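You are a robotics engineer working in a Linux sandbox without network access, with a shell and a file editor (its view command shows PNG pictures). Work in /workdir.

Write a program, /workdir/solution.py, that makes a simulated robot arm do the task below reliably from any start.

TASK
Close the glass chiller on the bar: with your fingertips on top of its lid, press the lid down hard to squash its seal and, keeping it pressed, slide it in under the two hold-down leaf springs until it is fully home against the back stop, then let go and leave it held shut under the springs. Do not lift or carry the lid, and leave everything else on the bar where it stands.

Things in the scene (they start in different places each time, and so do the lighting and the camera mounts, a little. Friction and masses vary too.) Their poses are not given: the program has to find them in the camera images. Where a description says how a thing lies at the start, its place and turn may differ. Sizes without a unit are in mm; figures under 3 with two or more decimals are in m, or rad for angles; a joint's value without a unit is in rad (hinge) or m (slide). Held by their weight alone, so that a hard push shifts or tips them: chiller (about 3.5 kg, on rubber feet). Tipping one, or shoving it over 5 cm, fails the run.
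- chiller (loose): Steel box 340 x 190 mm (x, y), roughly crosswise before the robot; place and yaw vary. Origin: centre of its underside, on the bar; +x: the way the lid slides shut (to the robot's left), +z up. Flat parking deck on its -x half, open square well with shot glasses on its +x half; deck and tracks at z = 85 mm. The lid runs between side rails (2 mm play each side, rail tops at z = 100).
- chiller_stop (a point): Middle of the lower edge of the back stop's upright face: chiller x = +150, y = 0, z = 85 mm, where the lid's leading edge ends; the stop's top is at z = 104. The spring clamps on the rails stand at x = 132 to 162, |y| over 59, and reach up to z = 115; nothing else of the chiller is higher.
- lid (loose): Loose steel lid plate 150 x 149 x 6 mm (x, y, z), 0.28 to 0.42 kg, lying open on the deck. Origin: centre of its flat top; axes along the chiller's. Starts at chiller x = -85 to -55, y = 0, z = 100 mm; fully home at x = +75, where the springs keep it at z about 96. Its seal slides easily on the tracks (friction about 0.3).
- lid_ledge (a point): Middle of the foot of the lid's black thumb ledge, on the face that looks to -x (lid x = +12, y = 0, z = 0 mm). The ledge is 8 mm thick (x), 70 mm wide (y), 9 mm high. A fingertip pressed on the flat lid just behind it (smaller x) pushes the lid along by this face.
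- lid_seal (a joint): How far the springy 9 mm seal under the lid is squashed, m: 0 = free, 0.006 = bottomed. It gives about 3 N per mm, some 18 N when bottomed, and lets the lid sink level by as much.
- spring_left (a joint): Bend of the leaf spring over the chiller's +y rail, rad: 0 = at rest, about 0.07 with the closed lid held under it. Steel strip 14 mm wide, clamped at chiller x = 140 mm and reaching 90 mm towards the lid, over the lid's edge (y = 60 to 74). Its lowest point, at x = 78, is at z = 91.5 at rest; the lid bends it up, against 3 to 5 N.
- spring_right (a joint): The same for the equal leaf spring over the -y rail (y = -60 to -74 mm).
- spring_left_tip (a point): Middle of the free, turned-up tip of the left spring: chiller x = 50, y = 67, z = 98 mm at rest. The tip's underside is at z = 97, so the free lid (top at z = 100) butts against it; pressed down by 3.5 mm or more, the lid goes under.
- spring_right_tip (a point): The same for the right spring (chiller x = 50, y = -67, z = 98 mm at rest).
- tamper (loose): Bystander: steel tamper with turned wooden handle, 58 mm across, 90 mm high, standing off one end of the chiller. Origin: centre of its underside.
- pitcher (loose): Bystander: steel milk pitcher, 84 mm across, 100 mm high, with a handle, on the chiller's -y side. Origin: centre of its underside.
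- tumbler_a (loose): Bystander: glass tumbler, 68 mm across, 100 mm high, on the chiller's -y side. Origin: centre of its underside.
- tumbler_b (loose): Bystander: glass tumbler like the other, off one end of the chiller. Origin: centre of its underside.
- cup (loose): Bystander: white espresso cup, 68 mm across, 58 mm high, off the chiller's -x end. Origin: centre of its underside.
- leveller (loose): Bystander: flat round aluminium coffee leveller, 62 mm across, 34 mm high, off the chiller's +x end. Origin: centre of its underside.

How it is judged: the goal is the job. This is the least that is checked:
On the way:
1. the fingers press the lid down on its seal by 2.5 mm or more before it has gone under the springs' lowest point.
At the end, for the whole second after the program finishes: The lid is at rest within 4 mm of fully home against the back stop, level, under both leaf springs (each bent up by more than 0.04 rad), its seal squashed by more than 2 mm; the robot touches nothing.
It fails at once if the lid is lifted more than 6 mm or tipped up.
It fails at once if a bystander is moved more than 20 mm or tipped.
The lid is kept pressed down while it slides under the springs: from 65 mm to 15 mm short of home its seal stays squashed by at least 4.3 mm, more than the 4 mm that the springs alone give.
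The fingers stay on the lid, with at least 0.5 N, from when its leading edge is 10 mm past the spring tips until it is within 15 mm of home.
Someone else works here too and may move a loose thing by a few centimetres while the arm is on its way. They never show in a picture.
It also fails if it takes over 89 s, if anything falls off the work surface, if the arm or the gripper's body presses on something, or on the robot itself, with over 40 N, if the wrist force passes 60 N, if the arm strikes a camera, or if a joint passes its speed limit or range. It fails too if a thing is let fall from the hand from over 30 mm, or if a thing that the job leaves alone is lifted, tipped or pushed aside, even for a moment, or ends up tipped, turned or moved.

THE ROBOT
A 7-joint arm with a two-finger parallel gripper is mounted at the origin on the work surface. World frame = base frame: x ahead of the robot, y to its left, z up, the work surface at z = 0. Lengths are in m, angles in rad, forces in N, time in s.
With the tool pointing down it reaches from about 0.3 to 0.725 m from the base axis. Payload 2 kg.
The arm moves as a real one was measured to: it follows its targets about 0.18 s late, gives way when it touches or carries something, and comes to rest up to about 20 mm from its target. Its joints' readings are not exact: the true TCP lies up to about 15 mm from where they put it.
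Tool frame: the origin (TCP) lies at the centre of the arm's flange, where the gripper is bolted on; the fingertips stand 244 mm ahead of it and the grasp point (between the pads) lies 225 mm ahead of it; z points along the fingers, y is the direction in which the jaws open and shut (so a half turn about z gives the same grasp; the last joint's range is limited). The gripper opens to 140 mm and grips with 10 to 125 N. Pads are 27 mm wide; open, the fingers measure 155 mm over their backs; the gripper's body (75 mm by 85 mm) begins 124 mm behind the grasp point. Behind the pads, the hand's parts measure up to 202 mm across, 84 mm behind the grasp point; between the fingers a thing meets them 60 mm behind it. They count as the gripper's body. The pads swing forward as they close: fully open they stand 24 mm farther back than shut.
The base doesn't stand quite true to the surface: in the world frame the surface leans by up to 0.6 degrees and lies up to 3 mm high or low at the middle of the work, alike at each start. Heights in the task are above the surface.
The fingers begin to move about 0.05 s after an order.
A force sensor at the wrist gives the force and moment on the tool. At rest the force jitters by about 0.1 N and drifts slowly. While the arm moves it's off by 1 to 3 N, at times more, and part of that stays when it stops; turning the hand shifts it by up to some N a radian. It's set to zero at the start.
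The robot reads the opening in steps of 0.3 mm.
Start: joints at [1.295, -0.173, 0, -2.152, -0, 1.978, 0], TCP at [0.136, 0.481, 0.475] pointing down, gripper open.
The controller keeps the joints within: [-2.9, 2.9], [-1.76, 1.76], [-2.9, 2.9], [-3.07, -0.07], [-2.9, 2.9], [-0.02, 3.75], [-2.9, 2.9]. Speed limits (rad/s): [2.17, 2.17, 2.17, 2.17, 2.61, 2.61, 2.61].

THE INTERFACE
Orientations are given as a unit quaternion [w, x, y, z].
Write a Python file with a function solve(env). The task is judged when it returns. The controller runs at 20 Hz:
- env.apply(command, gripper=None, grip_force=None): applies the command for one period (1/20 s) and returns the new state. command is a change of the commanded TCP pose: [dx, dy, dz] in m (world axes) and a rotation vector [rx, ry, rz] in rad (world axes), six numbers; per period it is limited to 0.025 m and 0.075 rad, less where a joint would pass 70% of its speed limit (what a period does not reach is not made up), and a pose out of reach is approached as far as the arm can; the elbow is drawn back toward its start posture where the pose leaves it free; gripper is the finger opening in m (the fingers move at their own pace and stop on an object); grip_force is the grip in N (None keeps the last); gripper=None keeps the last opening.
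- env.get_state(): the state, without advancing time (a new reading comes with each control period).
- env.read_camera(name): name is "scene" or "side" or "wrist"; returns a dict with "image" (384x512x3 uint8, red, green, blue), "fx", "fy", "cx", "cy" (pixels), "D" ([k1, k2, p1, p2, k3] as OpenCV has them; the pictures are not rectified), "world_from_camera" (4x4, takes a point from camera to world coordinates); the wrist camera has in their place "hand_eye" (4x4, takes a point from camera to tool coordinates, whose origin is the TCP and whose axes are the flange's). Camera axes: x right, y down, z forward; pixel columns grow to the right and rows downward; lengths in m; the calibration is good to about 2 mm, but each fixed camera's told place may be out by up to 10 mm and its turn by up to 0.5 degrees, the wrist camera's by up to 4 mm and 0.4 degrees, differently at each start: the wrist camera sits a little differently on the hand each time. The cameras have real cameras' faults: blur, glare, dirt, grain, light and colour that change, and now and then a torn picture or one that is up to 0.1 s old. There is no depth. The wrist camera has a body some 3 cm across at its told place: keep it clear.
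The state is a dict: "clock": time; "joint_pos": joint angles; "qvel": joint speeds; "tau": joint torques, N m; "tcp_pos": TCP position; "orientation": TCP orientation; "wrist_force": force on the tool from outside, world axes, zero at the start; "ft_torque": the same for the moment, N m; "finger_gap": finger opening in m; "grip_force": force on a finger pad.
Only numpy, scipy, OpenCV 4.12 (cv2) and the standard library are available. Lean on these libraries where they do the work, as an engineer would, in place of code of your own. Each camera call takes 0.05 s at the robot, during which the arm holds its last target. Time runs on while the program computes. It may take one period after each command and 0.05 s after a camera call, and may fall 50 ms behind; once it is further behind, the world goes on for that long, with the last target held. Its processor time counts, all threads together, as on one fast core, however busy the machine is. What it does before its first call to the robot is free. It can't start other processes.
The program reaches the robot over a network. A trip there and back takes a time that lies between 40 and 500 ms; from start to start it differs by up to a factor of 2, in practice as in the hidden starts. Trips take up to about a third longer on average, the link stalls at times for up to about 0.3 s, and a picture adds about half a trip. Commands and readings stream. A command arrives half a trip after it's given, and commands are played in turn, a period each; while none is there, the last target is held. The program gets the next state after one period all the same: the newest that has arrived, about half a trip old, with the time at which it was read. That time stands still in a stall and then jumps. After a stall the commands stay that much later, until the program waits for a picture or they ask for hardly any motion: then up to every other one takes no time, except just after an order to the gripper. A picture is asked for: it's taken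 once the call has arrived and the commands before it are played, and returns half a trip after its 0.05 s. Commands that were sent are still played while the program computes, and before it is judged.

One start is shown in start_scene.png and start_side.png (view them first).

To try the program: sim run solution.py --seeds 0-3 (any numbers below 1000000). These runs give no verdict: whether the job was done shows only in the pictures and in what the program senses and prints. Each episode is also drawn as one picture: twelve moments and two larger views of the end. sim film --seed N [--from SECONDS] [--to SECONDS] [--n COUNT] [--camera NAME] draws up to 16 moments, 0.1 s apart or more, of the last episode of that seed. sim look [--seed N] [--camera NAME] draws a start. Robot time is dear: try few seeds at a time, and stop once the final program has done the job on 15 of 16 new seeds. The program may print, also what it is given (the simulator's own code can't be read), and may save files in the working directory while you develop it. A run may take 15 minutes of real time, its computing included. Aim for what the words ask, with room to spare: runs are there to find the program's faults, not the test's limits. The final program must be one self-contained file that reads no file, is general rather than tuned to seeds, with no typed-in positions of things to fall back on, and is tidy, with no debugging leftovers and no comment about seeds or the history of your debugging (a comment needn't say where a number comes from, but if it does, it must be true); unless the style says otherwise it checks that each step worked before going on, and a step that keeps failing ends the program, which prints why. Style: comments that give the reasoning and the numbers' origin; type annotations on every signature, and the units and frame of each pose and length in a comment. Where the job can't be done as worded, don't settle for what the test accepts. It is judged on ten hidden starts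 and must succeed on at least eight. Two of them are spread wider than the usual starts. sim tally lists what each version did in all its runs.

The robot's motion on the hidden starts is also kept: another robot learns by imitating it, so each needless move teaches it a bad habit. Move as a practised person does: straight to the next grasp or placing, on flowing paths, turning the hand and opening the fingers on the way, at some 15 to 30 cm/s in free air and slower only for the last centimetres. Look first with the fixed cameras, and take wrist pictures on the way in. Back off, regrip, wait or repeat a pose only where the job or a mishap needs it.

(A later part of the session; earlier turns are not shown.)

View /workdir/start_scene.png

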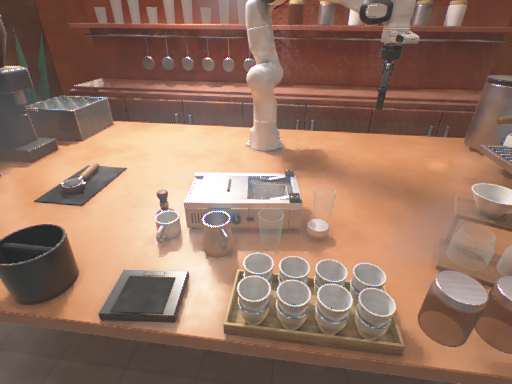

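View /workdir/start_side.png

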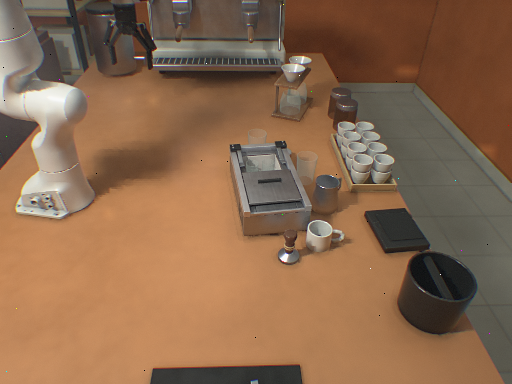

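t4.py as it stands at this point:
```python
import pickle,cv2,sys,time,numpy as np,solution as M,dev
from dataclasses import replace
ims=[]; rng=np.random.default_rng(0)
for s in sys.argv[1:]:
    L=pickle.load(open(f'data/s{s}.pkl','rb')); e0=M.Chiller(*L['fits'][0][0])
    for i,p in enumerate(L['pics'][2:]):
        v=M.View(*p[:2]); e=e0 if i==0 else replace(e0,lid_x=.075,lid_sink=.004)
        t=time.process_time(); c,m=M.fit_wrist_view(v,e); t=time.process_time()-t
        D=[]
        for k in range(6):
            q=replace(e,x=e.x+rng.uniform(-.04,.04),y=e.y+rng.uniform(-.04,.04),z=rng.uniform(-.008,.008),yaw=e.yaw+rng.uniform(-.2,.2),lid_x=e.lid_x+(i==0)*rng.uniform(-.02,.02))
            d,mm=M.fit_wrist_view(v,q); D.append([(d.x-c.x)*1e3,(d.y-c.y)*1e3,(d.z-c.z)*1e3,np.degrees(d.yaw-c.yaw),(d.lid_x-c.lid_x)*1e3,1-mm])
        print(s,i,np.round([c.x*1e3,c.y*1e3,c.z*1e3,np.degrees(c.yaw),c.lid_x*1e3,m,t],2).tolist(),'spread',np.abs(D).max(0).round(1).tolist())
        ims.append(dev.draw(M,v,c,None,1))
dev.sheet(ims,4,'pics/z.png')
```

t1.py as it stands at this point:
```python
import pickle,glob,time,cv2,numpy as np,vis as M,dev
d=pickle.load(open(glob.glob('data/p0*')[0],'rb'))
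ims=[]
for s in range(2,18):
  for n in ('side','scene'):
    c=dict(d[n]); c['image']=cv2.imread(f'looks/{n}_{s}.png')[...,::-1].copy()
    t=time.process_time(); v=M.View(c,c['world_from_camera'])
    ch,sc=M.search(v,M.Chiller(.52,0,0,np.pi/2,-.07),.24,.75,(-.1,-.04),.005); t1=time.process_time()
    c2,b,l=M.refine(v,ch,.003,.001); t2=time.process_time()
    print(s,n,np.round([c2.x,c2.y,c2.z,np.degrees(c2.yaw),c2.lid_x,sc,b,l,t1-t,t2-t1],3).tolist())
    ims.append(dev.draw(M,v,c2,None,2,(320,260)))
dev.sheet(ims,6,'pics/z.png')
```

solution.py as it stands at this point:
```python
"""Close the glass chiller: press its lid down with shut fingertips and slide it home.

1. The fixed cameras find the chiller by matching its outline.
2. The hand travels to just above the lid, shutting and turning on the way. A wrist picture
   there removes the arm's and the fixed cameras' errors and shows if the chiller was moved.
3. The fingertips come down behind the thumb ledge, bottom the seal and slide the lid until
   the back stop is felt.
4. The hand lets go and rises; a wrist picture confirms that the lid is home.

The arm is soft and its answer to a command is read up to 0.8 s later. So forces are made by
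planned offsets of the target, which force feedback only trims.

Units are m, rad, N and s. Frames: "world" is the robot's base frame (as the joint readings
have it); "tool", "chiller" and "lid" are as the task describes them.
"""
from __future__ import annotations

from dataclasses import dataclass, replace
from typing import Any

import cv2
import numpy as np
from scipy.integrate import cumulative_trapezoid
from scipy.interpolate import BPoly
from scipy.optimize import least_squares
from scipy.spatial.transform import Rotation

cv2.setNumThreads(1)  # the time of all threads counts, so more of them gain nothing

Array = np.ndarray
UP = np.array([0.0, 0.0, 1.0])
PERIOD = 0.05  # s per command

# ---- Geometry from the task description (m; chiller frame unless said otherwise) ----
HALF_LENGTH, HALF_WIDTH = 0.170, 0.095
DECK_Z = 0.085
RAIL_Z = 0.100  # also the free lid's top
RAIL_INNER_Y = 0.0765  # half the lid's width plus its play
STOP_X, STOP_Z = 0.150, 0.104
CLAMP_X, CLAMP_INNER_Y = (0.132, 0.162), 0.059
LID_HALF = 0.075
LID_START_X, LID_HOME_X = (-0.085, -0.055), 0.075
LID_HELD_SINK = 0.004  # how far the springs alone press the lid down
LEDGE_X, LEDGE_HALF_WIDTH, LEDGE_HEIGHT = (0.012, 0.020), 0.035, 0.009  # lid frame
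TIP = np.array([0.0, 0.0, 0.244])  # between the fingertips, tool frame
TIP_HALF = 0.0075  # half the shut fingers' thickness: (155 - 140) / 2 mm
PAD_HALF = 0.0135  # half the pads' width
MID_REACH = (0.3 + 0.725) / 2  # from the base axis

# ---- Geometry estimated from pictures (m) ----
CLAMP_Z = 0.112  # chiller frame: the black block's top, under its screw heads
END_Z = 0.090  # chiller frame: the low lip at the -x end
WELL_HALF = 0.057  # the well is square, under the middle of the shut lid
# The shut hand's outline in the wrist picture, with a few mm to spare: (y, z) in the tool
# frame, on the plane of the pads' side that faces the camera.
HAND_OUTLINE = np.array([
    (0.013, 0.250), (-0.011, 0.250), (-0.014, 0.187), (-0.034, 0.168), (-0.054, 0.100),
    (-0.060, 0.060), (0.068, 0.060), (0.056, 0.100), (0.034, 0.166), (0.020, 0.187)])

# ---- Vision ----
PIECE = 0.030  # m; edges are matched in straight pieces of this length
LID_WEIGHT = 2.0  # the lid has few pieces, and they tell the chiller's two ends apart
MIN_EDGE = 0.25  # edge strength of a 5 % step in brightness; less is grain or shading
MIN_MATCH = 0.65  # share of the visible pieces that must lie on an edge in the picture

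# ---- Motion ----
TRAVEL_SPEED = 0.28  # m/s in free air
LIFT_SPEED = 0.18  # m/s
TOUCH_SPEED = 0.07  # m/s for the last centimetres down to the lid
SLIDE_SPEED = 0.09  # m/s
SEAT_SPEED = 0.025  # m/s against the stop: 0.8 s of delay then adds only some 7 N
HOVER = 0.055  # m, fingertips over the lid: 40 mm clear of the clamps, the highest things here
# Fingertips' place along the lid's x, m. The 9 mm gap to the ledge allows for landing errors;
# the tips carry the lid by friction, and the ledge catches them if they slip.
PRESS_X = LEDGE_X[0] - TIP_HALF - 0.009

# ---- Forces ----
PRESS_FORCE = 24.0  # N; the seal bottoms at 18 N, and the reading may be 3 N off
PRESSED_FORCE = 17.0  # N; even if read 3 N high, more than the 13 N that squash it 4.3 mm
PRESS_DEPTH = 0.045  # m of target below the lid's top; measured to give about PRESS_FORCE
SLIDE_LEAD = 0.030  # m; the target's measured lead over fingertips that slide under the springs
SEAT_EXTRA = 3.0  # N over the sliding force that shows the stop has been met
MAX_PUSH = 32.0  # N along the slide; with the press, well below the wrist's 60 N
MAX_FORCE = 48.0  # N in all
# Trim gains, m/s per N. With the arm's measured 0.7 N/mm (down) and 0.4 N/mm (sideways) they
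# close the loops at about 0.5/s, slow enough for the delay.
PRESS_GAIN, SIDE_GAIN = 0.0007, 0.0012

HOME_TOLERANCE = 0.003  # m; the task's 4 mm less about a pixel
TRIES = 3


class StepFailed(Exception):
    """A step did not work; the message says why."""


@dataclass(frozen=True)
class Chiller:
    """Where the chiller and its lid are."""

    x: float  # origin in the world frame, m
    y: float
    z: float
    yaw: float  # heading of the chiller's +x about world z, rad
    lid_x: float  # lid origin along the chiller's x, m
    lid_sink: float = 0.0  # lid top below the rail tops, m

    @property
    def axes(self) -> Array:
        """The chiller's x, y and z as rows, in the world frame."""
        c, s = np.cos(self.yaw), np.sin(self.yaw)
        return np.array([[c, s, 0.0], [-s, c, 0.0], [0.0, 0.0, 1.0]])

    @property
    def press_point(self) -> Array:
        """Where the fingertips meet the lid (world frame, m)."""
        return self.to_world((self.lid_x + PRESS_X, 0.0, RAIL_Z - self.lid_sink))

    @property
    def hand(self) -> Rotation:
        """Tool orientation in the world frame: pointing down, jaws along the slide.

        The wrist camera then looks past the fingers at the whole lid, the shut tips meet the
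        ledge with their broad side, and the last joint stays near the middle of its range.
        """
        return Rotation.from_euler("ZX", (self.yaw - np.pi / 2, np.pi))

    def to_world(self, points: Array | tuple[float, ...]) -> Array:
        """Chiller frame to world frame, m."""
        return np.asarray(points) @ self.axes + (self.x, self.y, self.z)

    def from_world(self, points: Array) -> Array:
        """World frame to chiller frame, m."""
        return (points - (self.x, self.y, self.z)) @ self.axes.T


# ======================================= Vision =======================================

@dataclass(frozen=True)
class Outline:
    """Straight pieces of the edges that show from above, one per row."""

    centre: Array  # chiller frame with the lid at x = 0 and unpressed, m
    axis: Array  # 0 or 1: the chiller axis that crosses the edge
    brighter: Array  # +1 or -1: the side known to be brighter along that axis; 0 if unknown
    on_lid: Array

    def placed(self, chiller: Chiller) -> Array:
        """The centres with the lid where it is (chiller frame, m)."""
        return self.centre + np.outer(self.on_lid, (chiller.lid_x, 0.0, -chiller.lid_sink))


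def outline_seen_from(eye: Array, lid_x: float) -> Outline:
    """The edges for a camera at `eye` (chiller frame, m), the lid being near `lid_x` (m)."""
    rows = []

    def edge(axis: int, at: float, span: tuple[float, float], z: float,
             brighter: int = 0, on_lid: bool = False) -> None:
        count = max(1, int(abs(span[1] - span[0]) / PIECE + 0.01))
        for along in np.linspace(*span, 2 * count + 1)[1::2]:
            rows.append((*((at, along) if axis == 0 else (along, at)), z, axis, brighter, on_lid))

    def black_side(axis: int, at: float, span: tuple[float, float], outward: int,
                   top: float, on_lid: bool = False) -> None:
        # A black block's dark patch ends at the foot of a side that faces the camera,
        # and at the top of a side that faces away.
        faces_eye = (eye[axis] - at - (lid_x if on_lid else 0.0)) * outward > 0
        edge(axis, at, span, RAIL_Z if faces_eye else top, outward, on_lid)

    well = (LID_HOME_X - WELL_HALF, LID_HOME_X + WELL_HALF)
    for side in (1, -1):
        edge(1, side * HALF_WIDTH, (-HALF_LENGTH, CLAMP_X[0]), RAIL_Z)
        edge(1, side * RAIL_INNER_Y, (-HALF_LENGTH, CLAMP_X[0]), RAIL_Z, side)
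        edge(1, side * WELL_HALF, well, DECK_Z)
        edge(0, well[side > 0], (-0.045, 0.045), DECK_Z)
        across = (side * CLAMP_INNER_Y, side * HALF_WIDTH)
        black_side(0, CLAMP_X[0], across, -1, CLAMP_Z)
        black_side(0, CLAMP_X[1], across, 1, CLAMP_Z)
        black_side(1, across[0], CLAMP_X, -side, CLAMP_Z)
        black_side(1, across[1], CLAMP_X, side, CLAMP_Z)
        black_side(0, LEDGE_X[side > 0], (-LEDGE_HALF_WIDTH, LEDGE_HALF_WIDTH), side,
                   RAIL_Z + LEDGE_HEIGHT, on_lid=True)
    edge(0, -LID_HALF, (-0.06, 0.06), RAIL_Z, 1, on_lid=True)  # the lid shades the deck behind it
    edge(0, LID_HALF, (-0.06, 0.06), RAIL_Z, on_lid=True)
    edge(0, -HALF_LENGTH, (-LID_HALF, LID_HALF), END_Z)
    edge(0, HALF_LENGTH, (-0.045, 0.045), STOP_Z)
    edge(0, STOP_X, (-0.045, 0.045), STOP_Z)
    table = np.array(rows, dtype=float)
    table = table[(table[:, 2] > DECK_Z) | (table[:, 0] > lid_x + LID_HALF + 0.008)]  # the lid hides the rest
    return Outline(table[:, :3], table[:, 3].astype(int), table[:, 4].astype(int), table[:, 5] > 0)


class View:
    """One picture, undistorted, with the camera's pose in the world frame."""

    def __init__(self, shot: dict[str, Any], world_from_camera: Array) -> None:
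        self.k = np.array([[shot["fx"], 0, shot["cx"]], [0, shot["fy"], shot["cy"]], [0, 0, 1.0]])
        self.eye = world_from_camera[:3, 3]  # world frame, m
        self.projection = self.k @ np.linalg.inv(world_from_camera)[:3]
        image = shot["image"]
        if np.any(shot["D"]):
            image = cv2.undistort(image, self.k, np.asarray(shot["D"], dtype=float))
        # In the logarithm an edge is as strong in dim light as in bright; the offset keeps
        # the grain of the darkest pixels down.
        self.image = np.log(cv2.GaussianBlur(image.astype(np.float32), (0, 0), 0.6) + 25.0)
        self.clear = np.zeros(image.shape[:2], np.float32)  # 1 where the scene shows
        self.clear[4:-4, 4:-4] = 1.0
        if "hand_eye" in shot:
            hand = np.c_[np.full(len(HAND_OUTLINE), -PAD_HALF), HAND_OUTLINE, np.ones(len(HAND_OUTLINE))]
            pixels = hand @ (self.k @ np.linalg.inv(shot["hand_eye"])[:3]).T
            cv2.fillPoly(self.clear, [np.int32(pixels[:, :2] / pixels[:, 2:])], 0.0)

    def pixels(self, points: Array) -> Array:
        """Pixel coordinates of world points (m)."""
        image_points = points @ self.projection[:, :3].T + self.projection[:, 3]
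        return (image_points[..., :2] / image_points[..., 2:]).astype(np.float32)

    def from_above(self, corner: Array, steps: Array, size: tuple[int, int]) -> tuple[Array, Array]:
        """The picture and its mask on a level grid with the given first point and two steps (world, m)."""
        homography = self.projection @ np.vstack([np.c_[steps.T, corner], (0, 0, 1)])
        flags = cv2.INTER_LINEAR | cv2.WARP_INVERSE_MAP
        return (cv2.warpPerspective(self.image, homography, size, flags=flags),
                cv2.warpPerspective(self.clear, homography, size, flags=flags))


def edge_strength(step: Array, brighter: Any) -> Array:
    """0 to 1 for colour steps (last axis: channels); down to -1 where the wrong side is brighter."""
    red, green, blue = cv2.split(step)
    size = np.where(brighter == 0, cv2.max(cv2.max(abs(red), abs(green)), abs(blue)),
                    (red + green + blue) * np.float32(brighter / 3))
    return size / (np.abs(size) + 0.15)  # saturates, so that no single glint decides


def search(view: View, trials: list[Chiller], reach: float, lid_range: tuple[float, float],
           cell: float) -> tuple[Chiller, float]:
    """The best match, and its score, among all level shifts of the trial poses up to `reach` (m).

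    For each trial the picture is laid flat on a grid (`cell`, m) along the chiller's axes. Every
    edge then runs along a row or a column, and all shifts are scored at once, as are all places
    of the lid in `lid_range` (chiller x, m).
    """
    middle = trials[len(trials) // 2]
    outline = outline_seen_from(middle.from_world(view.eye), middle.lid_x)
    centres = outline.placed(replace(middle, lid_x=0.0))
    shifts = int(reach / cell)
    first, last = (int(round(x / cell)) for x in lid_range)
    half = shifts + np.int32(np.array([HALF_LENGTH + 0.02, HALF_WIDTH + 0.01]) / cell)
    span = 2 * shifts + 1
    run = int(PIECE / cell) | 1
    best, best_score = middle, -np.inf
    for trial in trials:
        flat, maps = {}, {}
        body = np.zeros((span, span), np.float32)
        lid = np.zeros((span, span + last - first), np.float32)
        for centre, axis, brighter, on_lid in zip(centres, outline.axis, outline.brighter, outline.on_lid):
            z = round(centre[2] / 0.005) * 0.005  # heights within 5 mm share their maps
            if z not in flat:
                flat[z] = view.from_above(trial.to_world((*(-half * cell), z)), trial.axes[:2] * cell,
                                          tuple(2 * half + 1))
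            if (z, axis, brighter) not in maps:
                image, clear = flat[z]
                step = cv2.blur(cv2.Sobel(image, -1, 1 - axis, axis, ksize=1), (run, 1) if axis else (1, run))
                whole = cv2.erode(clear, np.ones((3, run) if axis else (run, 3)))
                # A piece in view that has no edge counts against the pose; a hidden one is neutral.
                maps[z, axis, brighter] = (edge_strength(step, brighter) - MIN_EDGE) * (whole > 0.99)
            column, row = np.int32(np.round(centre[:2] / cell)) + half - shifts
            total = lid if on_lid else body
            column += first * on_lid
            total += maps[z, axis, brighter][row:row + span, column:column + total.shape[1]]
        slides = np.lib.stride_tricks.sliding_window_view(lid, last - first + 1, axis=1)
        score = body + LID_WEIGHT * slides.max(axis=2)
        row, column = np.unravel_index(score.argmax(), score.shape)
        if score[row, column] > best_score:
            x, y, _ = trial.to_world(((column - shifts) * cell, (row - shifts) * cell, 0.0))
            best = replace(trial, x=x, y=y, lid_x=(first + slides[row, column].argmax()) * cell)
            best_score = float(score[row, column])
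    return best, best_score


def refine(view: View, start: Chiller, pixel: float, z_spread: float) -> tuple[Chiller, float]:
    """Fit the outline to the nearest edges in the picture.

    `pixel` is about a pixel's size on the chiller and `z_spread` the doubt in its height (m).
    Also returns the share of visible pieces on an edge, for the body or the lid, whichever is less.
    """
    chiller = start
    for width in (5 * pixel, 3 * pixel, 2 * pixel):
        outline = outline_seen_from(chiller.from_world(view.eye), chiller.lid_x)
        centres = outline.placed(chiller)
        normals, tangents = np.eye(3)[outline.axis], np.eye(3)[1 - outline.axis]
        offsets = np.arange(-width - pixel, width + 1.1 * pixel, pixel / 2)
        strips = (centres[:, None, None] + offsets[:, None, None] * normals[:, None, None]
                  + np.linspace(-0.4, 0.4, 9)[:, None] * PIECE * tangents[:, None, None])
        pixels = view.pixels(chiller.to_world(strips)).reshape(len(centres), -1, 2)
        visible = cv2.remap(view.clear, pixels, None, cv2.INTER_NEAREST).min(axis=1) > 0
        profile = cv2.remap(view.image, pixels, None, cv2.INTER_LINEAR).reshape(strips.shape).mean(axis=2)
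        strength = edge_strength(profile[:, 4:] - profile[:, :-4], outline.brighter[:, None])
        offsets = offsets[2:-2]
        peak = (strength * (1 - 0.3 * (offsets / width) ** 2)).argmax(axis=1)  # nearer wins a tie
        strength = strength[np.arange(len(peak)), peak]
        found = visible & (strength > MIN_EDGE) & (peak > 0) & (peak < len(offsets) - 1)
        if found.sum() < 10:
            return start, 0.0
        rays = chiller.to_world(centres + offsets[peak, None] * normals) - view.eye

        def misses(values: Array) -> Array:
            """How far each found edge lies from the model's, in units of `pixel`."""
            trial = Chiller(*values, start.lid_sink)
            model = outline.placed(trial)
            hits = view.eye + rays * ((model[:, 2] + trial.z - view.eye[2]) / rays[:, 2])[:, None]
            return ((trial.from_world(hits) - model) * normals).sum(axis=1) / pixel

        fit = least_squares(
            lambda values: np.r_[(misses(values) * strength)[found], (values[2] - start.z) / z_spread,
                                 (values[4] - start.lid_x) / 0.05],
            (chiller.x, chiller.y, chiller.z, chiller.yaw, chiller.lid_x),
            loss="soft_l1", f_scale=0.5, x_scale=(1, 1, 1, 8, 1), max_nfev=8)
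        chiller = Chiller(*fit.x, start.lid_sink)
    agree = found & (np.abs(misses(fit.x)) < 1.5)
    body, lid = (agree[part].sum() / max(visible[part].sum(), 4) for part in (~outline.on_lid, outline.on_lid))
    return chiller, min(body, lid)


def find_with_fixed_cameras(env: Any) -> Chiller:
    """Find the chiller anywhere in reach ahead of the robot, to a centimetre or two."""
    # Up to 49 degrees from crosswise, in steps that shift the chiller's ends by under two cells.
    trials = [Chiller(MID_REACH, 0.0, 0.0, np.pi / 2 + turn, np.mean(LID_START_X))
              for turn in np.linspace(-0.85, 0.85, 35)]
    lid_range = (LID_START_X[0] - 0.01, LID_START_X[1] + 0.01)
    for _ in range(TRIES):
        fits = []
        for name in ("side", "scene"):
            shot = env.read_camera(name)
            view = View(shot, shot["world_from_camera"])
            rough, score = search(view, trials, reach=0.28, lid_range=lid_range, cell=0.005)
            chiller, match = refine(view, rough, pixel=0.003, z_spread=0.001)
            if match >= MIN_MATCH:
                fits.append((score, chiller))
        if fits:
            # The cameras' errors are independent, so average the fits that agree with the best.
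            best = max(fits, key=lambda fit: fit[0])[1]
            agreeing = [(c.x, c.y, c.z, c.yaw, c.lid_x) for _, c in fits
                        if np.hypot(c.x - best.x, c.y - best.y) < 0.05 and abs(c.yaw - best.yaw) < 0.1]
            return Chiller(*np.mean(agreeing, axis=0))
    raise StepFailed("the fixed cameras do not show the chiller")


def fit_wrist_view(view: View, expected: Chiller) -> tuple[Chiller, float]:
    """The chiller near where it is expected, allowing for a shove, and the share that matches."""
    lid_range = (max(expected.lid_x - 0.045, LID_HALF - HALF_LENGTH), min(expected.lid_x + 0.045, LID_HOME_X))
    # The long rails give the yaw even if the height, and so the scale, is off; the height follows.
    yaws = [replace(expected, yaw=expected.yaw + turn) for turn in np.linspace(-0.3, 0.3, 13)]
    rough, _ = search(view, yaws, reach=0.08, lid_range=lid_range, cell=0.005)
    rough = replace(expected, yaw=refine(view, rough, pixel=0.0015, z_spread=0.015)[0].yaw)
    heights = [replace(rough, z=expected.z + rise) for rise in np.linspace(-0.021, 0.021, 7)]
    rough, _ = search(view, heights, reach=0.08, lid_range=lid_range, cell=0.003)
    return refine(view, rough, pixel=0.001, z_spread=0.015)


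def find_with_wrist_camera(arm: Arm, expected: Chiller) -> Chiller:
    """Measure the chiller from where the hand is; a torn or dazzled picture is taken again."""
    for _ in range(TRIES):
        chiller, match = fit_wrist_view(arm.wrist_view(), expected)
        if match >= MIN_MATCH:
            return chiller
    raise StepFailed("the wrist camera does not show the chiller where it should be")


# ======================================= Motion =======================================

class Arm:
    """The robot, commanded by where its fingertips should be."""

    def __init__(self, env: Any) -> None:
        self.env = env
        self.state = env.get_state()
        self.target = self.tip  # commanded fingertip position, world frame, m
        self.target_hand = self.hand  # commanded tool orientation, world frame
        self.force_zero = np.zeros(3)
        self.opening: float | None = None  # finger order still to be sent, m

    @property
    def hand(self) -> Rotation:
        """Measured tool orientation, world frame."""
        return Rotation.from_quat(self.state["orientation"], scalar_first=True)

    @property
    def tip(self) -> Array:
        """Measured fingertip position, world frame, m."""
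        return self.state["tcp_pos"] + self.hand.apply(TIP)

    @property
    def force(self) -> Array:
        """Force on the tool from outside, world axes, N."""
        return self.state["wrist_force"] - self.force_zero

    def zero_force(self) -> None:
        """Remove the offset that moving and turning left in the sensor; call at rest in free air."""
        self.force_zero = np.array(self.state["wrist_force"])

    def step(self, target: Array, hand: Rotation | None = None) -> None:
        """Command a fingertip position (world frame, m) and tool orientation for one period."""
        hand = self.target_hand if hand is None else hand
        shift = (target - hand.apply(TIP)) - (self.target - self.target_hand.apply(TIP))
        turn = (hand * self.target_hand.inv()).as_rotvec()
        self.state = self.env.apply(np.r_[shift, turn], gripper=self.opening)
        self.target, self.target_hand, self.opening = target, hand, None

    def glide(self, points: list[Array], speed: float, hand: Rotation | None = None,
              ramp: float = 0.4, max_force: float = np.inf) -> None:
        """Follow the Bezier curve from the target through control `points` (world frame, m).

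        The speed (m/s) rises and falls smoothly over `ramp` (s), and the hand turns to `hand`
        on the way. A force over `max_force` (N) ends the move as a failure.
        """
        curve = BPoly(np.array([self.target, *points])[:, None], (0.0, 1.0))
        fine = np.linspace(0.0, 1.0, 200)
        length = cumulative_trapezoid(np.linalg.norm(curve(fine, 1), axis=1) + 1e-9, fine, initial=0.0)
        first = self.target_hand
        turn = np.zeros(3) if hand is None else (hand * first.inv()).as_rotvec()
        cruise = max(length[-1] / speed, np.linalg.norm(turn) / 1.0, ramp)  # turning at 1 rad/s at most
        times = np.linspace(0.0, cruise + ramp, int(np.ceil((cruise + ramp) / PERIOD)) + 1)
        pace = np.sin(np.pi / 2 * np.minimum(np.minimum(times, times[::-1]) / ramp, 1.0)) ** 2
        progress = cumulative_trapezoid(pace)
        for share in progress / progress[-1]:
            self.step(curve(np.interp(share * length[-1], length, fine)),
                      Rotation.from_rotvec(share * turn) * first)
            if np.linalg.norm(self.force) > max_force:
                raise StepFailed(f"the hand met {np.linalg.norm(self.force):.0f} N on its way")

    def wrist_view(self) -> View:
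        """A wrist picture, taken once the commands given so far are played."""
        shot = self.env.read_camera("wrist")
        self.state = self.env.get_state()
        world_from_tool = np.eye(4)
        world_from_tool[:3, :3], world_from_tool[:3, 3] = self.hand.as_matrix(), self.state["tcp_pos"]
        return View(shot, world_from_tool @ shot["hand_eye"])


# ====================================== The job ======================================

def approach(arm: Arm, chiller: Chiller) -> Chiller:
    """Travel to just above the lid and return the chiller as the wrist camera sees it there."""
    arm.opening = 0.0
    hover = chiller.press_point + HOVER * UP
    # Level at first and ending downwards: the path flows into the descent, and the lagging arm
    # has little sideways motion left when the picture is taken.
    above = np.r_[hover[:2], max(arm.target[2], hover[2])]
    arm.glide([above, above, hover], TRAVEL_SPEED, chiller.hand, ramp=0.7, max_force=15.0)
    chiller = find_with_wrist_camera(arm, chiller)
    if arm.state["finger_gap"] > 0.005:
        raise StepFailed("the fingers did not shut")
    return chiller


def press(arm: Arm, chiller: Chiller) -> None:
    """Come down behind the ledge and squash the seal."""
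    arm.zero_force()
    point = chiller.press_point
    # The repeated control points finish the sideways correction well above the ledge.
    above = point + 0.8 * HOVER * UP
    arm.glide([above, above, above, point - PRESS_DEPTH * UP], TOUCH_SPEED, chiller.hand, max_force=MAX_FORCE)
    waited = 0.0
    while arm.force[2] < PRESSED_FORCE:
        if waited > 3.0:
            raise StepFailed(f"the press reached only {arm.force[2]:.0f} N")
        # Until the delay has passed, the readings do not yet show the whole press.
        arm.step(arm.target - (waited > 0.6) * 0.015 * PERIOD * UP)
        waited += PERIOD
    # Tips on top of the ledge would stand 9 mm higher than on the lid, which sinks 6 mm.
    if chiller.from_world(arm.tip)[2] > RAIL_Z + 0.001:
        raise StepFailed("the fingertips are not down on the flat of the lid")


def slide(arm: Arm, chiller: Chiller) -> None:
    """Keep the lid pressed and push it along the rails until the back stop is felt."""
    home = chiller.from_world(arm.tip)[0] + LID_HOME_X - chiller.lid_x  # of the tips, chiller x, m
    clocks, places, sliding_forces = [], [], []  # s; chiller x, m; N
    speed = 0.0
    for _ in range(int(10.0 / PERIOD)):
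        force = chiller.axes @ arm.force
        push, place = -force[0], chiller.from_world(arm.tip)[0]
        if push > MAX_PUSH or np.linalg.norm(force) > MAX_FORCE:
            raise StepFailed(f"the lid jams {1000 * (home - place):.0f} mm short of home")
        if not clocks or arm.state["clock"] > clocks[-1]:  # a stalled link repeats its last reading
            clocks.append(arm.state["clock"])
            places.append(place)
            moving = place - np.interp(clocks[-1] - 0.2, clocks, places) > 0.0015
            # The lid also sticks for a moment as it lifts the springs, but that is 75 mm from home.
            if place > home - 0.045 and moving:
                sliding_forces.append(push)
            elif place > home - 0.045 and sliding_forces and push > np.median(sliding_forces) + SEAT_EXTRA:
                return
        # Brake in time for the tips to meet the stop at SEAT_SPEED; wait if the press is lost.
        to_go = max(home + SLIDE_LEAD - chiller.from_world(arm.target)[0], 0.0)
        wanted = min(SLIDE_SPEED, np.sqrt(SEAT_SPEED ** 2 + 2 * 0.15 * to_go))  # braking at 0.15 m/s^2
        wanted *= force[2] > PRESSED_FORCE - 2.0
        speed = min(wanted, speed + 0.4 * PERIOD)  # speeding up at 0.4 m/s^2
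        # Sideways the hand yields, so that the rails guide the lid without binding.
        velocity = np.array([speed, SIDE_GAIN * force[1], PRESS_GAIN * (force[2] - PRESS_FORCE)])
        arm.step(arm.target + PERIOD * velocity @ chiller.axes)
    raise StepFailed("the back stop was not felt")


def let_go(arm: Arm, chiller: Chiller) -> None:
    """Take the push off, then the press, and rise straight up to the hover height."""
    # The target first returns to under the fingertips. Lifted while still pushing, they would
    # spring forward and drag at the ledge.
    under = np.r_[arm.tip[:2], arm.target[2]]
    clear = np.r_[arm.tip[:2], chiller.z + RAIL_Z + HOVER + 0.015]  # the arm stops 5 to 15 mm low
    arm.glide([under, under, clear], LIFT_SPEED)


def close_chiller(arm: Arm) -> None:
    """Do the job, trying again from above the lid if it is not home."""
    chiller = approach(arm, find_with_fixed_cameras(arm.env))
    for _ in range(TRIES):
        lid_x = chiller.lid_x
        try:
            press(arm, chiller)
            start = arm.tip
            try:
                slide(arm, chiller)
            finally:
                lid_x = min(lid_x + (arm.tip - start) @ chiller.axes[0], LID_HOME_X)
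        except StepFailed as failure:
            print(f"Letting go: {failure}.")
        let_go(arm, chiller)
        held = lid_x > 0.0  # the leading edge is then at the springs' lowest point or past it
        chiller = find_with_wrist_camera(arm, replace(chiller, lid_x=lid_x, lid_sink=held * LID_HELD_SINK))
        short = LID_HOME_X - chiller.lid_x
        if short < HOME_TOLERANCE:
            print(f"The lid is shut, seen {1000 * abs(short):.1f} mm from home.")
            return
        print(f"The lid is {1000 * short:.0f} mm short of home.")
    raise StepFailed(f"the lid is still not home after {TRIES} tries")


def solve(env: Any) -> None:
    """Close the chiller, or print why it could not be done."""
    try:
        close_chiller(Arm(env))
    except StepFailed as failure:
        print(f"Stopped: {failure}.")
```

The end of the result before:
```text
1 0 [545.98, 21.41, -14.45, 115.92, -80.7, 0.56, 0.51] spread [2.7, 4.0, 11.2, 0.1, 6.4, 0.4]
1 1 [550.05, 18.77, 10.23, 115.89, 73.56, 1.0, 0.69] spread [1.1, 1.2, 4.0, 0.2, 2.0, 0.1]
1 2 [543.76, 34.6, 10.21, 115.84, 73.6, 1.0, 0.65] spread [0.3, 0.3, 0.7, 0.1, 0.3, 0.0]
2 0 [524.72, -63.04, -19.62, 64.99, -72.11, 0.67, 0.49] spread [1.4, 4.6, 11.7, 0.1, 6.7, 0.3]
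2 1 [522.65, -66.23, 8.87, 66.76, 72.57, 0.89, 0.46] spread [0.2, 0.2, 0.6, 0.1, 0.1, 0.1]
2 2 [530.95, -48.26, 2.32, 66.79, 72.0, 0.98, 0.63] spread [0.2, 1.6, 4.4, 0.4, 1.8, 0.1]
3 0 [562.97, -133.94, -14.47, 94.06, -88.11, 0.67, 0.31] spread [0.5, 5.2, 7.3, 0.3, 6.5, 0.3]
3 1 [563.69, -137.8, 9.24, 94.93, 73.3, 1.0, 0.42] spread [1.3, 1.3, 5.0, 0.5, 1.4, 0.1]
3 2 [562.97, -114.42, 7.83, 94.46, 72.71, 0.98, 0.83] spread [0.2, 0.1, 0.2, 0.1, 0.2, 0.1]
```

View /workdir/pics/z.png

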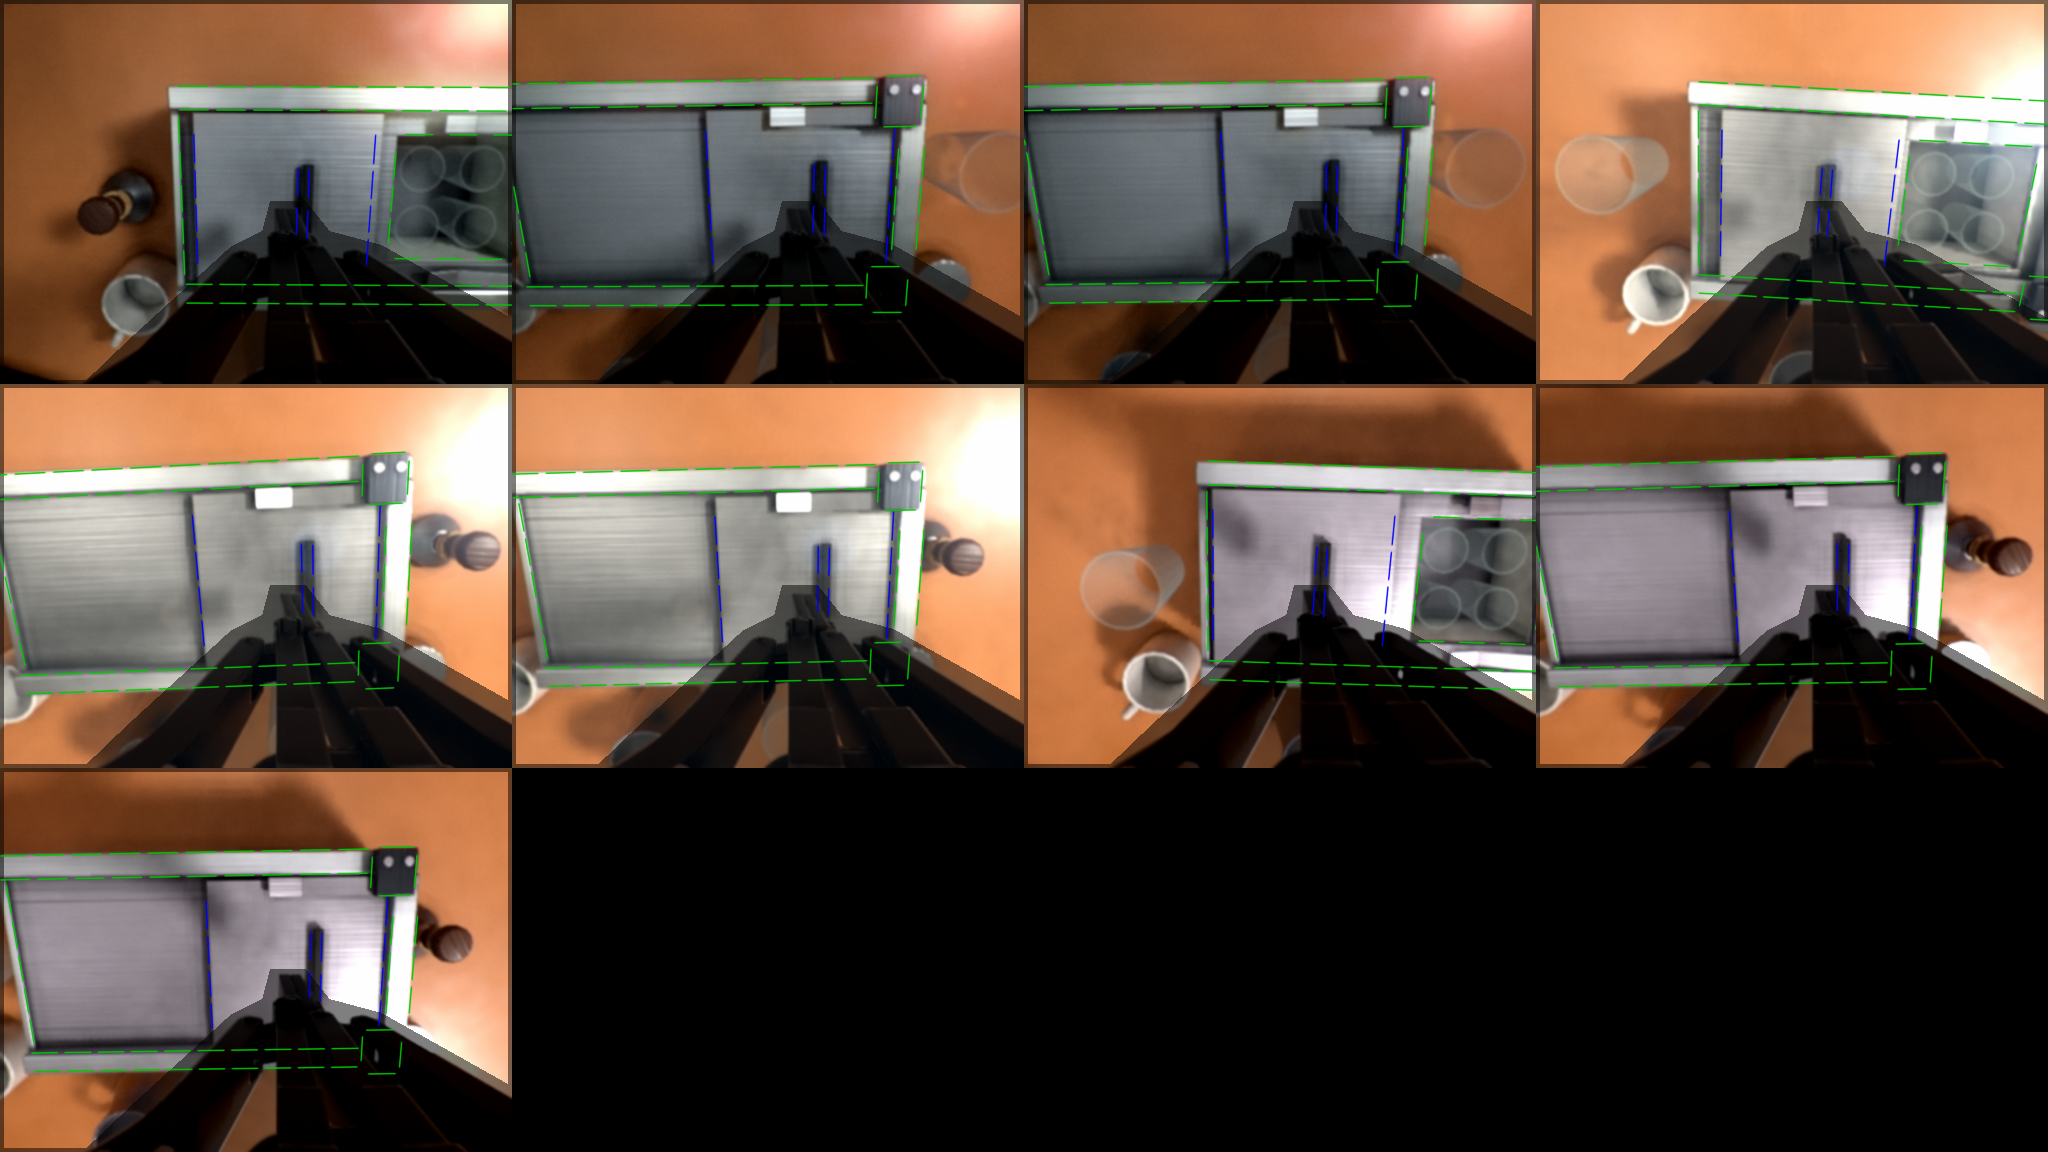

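```bash
cd /workdir; python3 - <<'E'
s=open('solution.py').read()
def rep(a,b):
    global s
    assert s.count(a)>=1,a
    s=s.replace(a,b)
a=s.index("@dataclass(frozen=True)\nclass Outline"); b=s.index("class View:")
s=s[:a]+'''@dataclass(frozen=True)
class Outline:
    """Straight pieces of the edges that show from above, one per row."""

    centre: Array  # chiller frame with the lid at x = 0 and unpressed, m
    axis: Array  # 0 or 1: the chiller axis that crosses the edge
    cue: Array  # weights on red, green and blue of the step expected along that axis
    on_lid: Array
    trust: Array  # weight in the fine fit

    def placed(self, chiller: Chiller) -> Array:
        """The centres with the lid where it is (chiller frame, m)."""
        return self.centre + np.outer(self.on_lid, (chiller.lid_x, 0.0, -chiller.lid_sink))


def outline_seen_from(eye: Array, lid_x: float) -> Outline:
    """The edges for a camera at `eye` (chiller frame, m), the lid being near `lid_x` (chiller x, m)."""
    rows = []

    def edge(axis: int, at: float, span: tuple[float, float], z: float, cue: Array,
             on_lid: bool = False, trust: float = 1.0) -> None:
        """Add a level edge that crosses `axis` at `at` and runs over `span` at height `z` (m)."""
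        count = max(1, int(abs(span[1] - span[0]) / PIECE + 0.01))
        for along in np.linspace(*span, 2 * count + 1)[1::2]:
            rows.append(((at, along, z) if axis == 0 else (along, at, z), axis, cue, on_lid, trust))

    def black_side(axis: int, at: float, span: tuple[float, float], top: float, outward: int,
                   on_lid: bool = False) -> None:
        """Add a side of a black block that stands on the rails' level and ends at height `top` (m)."""
        # Its dark patch ends at the top of a side that faces away from the camera, and at the
        # foot of one that faces it, where a shadow smears the edge.
        if (eye[axis] - at - on_lid * lid_x) * outward > 0:
            edge(axis, at, span, RAIL_Z, outward * BRIGHTER, on_lid, trust=0.25)
        else:
            edge(axis, at, span, top, outward * BRIGHTER, on_lid)

    rail = (-HALF_LENGTH, CLAMP_X[0])
    well = (LID_HOME_X - WELL_HALF, LID_HOME_X + WELL_HALF)
    wide, narrow = (-2 * PIECE, 2 * PIECE), (-1.5 * PIECE, 1.5 * PIECE)  # between rails; between springs
    for side in (1, -1):
        edge(1, side * HALF_WIDTH, rail, RAIL_Z, side * REDDER)
        edge(1, side * RAIL_INNER_Y, rail, RAIL_Z, side * BRIGHTER)
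        edge(1, side * WELL_HALF, well, DECK_Z, ANY_STEP)
        edge(0, well[side > 0], narrow, DECK_Z, ANY_STEP)
        clamp_y = (side * CLAMP_INNER_Y, side * HALF_WIDTH)
        for end, outward in enumerate((-1, 1)):
            black_side(0, CLAMP_X[end], clamp_y, CLAMP_Z, outward)
            black_side(1, clamp_y[end], CLAMP_X, CLAMP_Z, outward * side)
        black_side(0, LEDGE_X[side > 0], (-LEDGE_HALF_WIDTH, LEDGE_HALF_WIDTH), RAIL_Z + LEDGE_HEIGHT,
                   side, on_lid=True)
    edge(0, -LID_HALF, wide, RAIL_Z, BRIGHTER, on_lid=True)  # the lid shades the deck behind it
    if lid_x < LID_HOME_X - 0.02:  # nearer home the leading edge is lost in the stop's shadow
        edge(0, LID_HALF, wide, RAIL_Z, ANY_STEP, on_lid=True)
    edge(0, -HALF_LENGTH, wide, LIP_Z, -REDDER)
    edge(0, LIP_INNER_X, wide, LIP_Z, -BRIGHTER)
    edge(0, STOP_X, narrow, STOP_Z, BRIGHTER)
    edge(0, HALF_LENGTH, narrow, STOP_Z, REDDER)
    # At deck level only what lies a little ahead of the lid shows.
    rows = [row for row in rows if row[0][2] > DECK_Z or row[0][0] > lid_x + LID_HALF + 0.008]
    return Outline(*map(np.array, zip(*rows)))


'''+s[b:]
rep("END_Z = 0.090  # chiller frame: the low lip at the -x end","LIP_INNER_X, LIP_Z = -0.164, 0.090  # chiller frame: the low lip at the -x end")
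rep("LID_WEIGHT = ","""# What changes across an edge, as weights on red, green and blue. The bar is redder than the
# steel under any light, which tells the chiller's outer edges from all those within.
BRIGHTER, REDDER, ANY_STEP = np.full(3, 1 / 3), np.array([0.5, 0.0, -0.5]), np.zeros(3)
LID_WEIGHT = """)
a=s.index("def edge_strength"); b=s.index("def search(")
s=s[:a]+'''def edge_strength(step: Array, cue: Array) -> Array:
    """0 to 1 for colour steps (last axis: channels) that follow the cue, down to -1 for the opposite."""
    if cue.any():
        size = cv2.transform(step, cue[None])
    else:
        size = np.maximum.reduce(cv2.split(np.abs(step)))
    return size / (np.abs(size) + 0.15)  # saturates, so that no single glint decides


'''+s[b:]
rep("for centre, axis, brighter, on_lid in zip(centres, outline.axis, outline.brighter, outline.on_lid):","for centre, axis, cue, on_lid in zip(centres, outline.axis, outline.cue, outline.on_lid):")
rep("            if (z, axis, brighter) not in maps:","            kind = (z, axis, *cue)\n            if kind not in maps:")
rep("maps[z, axis, brighter]","maps[kind]")
rep("edge_strength(step, brighter)","edge_strength(step, cue)")
rep("        strength = edge_strength(profile[:, 4:] - profile[:, :-4], outline.brighter[:, None])\n","""        steps = profile[:, 4:] - profile[:, :-4]  # over two pixels
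        strength = np.vstack([edge_strength(step[None], cue) for step, cue in zip(steps, outline.cue)])
""")
rep("(misses(values) * strength)[found]","(misses(values) * strength * outline.trust)[found]")
open('solution.py','w').write(s)
E
cat > t1.py <<'E'
import pickle,glob,time,cv2,sys,numpy as np,solution as M,dev
d=pickle.load(open(glob.glob('data/p0*')[0],'rb'))
ims=[]
tr=[M.Chiller(M.MID_REACH,0,0,np.pi/2+t,-.07) for t in np.linspace(-.85,.85,35)]
for s in range(int(sys.argv[1]),int(sys.argv[2])):
  o=[]
  for n in ('side','scene'):
    c=dict(d[n]); c['image']=cv2.imread(f'looks/{n}_{s}.png')[...,::-1].copy()
    t=time.process_time(); v=M.View(c,c['world_from_camera'])
    ch,sc=M.search(v,tr,.28,(-.095,-.045),.005); t1=time.process_time()
    c2,m=M.refine(v,ch,.003,.001)
    o.append(np.round([c2.x,c2.y,np.degrees(c2.yaw),c2.lid_x,sc,m,t1-t],3).tolist())
    ims.append(dev.draw(M,v,c2,None,2,(320,260)))
  print(s,*o)
dev.sheet(ims,6,'pics/z1.png')
E
export OMP_NUM_THREADS=1; python3 t1.py 2 18 & python3 t4.py 1 2 3 >o4; wait; cat o4
```

View /workdir/pics/z.png

```text
2 [0.516, -0.047, 68.709, -0.074, 25.992, 0.878, 1.471] [0.499, -0.038, 69.229, -0.065, 8.598, 0.667, 1.298]
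3 [0.579, -0.143, 95.109, -0.082, 34.841, 0.946, 1.646] [0.542, -0.117, 95.772, -0.082, 12.797, 0.667, 1.404]
4 [0.592, -0.071, 64.135, -0.07, 23.316, 0.865, 1.352] [0.581, -0.083, 67.869, -0.053, 8.898, 0.577, 1.241]
5 [0.531, 0.124, 79.237, -0.089, 15.969, 0.716, 1.323] [0.529, 0.176, 77.293, -0.055, 15.596, 0.25, 1.177]
6 [0.583, 0.043, 80.889, -0.061, 21.781, 0.817, 1.305] [0.56, 0.058, 84.749, -0.056, 17.195, 0.803, 1.22]
7 [0.508, 0.084, 76.24, -0.08, 28.541, 0.959, 1.414] [0.462, 0.106, 77.954, -0.078, 10.188, 0.667, 1.291]
8 [0.519, 0.086, 105.81, -0.05, 19.615, 0.831, 1.479] [0.562, 0.148, 106.735, -0.051, -3.468, 0.423, 1.915]
9 [0.592, -0.012, 104.428, -0.066, 27.187, 0.932, 1.62] [0.614, 0.002, 107.006, -0.06, 13.643, 0.634, 1.619]
10 [0.485, -0.189, 68.815, -0.071, 22.451, 0.946, 1.545] [0.443, -0.188, 70.117, -0.065, 2.906, 0.583, 1.372]
11 [0.493, -0.054, 62.043, -0.083, 22.042, 0.824, 1.572] [0.462, -0.04, 61.952, -0.079, 16.218, 0.716, 1.347]
12 [0.448, 0.119, 74.489, -0.076, 21.93, 0.865, 1.287] [0.486, 0.175, 69.076, -0.072, 8.687, 0.667, 1.158]
13 [0.467, 0.113, 77.062, -0.076, 24.545, 0.865, 1.592] [0.486, 0.153, 78.845, -0.076, 1.996, 0.514, 1.445]
14 [0.532, 0.001, 111.507, -0.069, 18.416, 0.797, 1.478] [0.511, 0.019, 108.976, -0.062, 9.914, 0.69, 1.13]
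15 [0.48, 0.007, 64.385, -0.072, 13.234, 0.662, 1.355] [0.488, 0.029, 65.535, -0.067, 12.078, 0.667, 1.357]
16 [0.611, -0.127, 80.22, -0.071, 25.504, 0.833, 1.258] [0.609, -0.123, 85.362, -0.066, 4.836, 0.583, 1.233]
17 [0.609, -0.088, 83.329, -0.079, 32.217, 0.973, 1.251] [0.612, -0.102, 85.302, -0.078, 16.399, 0.667, 1.034]
1 0 [548.27, 18.04, -3.77, 115.78, -75.03, 0.89, 0.76] spread [0.1, 0.1, 0.5, 0.1, 0.2, 0.1]
1 1 [550.69, 16.9, 15.34, 115.78, 76.87, 0.83, 0.6] spread [0.1, 0.1, 0.3, 0.0, 0.2, 0.2]
1 2 [544.04, 32.73, 14.71, 115.51, 76.65, 0.83, 0.45] spread [0.1, 0.1, 0.2, 0.0, 0.2, 0.2]
2 0 [522.98, -67.21, -13.5, 64.92, -66.06, 0.89, 0.61] spread [0.8, 1.2, 5.8, 0.1, 0.5, 0.3]
2 1 [521.29, -67.65, 12.87, 66.38, 75.55, 0.95, 0.52] spread [0.1, 0.1, 0.1, 0.0, 0.2, 0.1]
2 2 [529.46, -50.21, 7.45, 66.38, 75.54, 0.98, 0.78] spread [0.1, 0.1, 0.1, 0.0, 0.1, 0.0]
3 0 [563.22, -138.42, -7.55, 94.35, -82.29, 1.0, 0.58] spread [0.0, 0.2, 0.5, 0.0, 0.1, 0.0]
3 1 [563.38, -139.5, 13.61, 94.58, 76.38, 0.97, 0.62] spread [0.1, 0.2, 0.2, 0.0, 0.3, 0.0]
3 2 [562.81, -116.84, 13.12, 94.14, 76.35, 1.0, 0.62] spread [0.1, 0.1, 0.2, 0.0, 0.2, 0.0]
```

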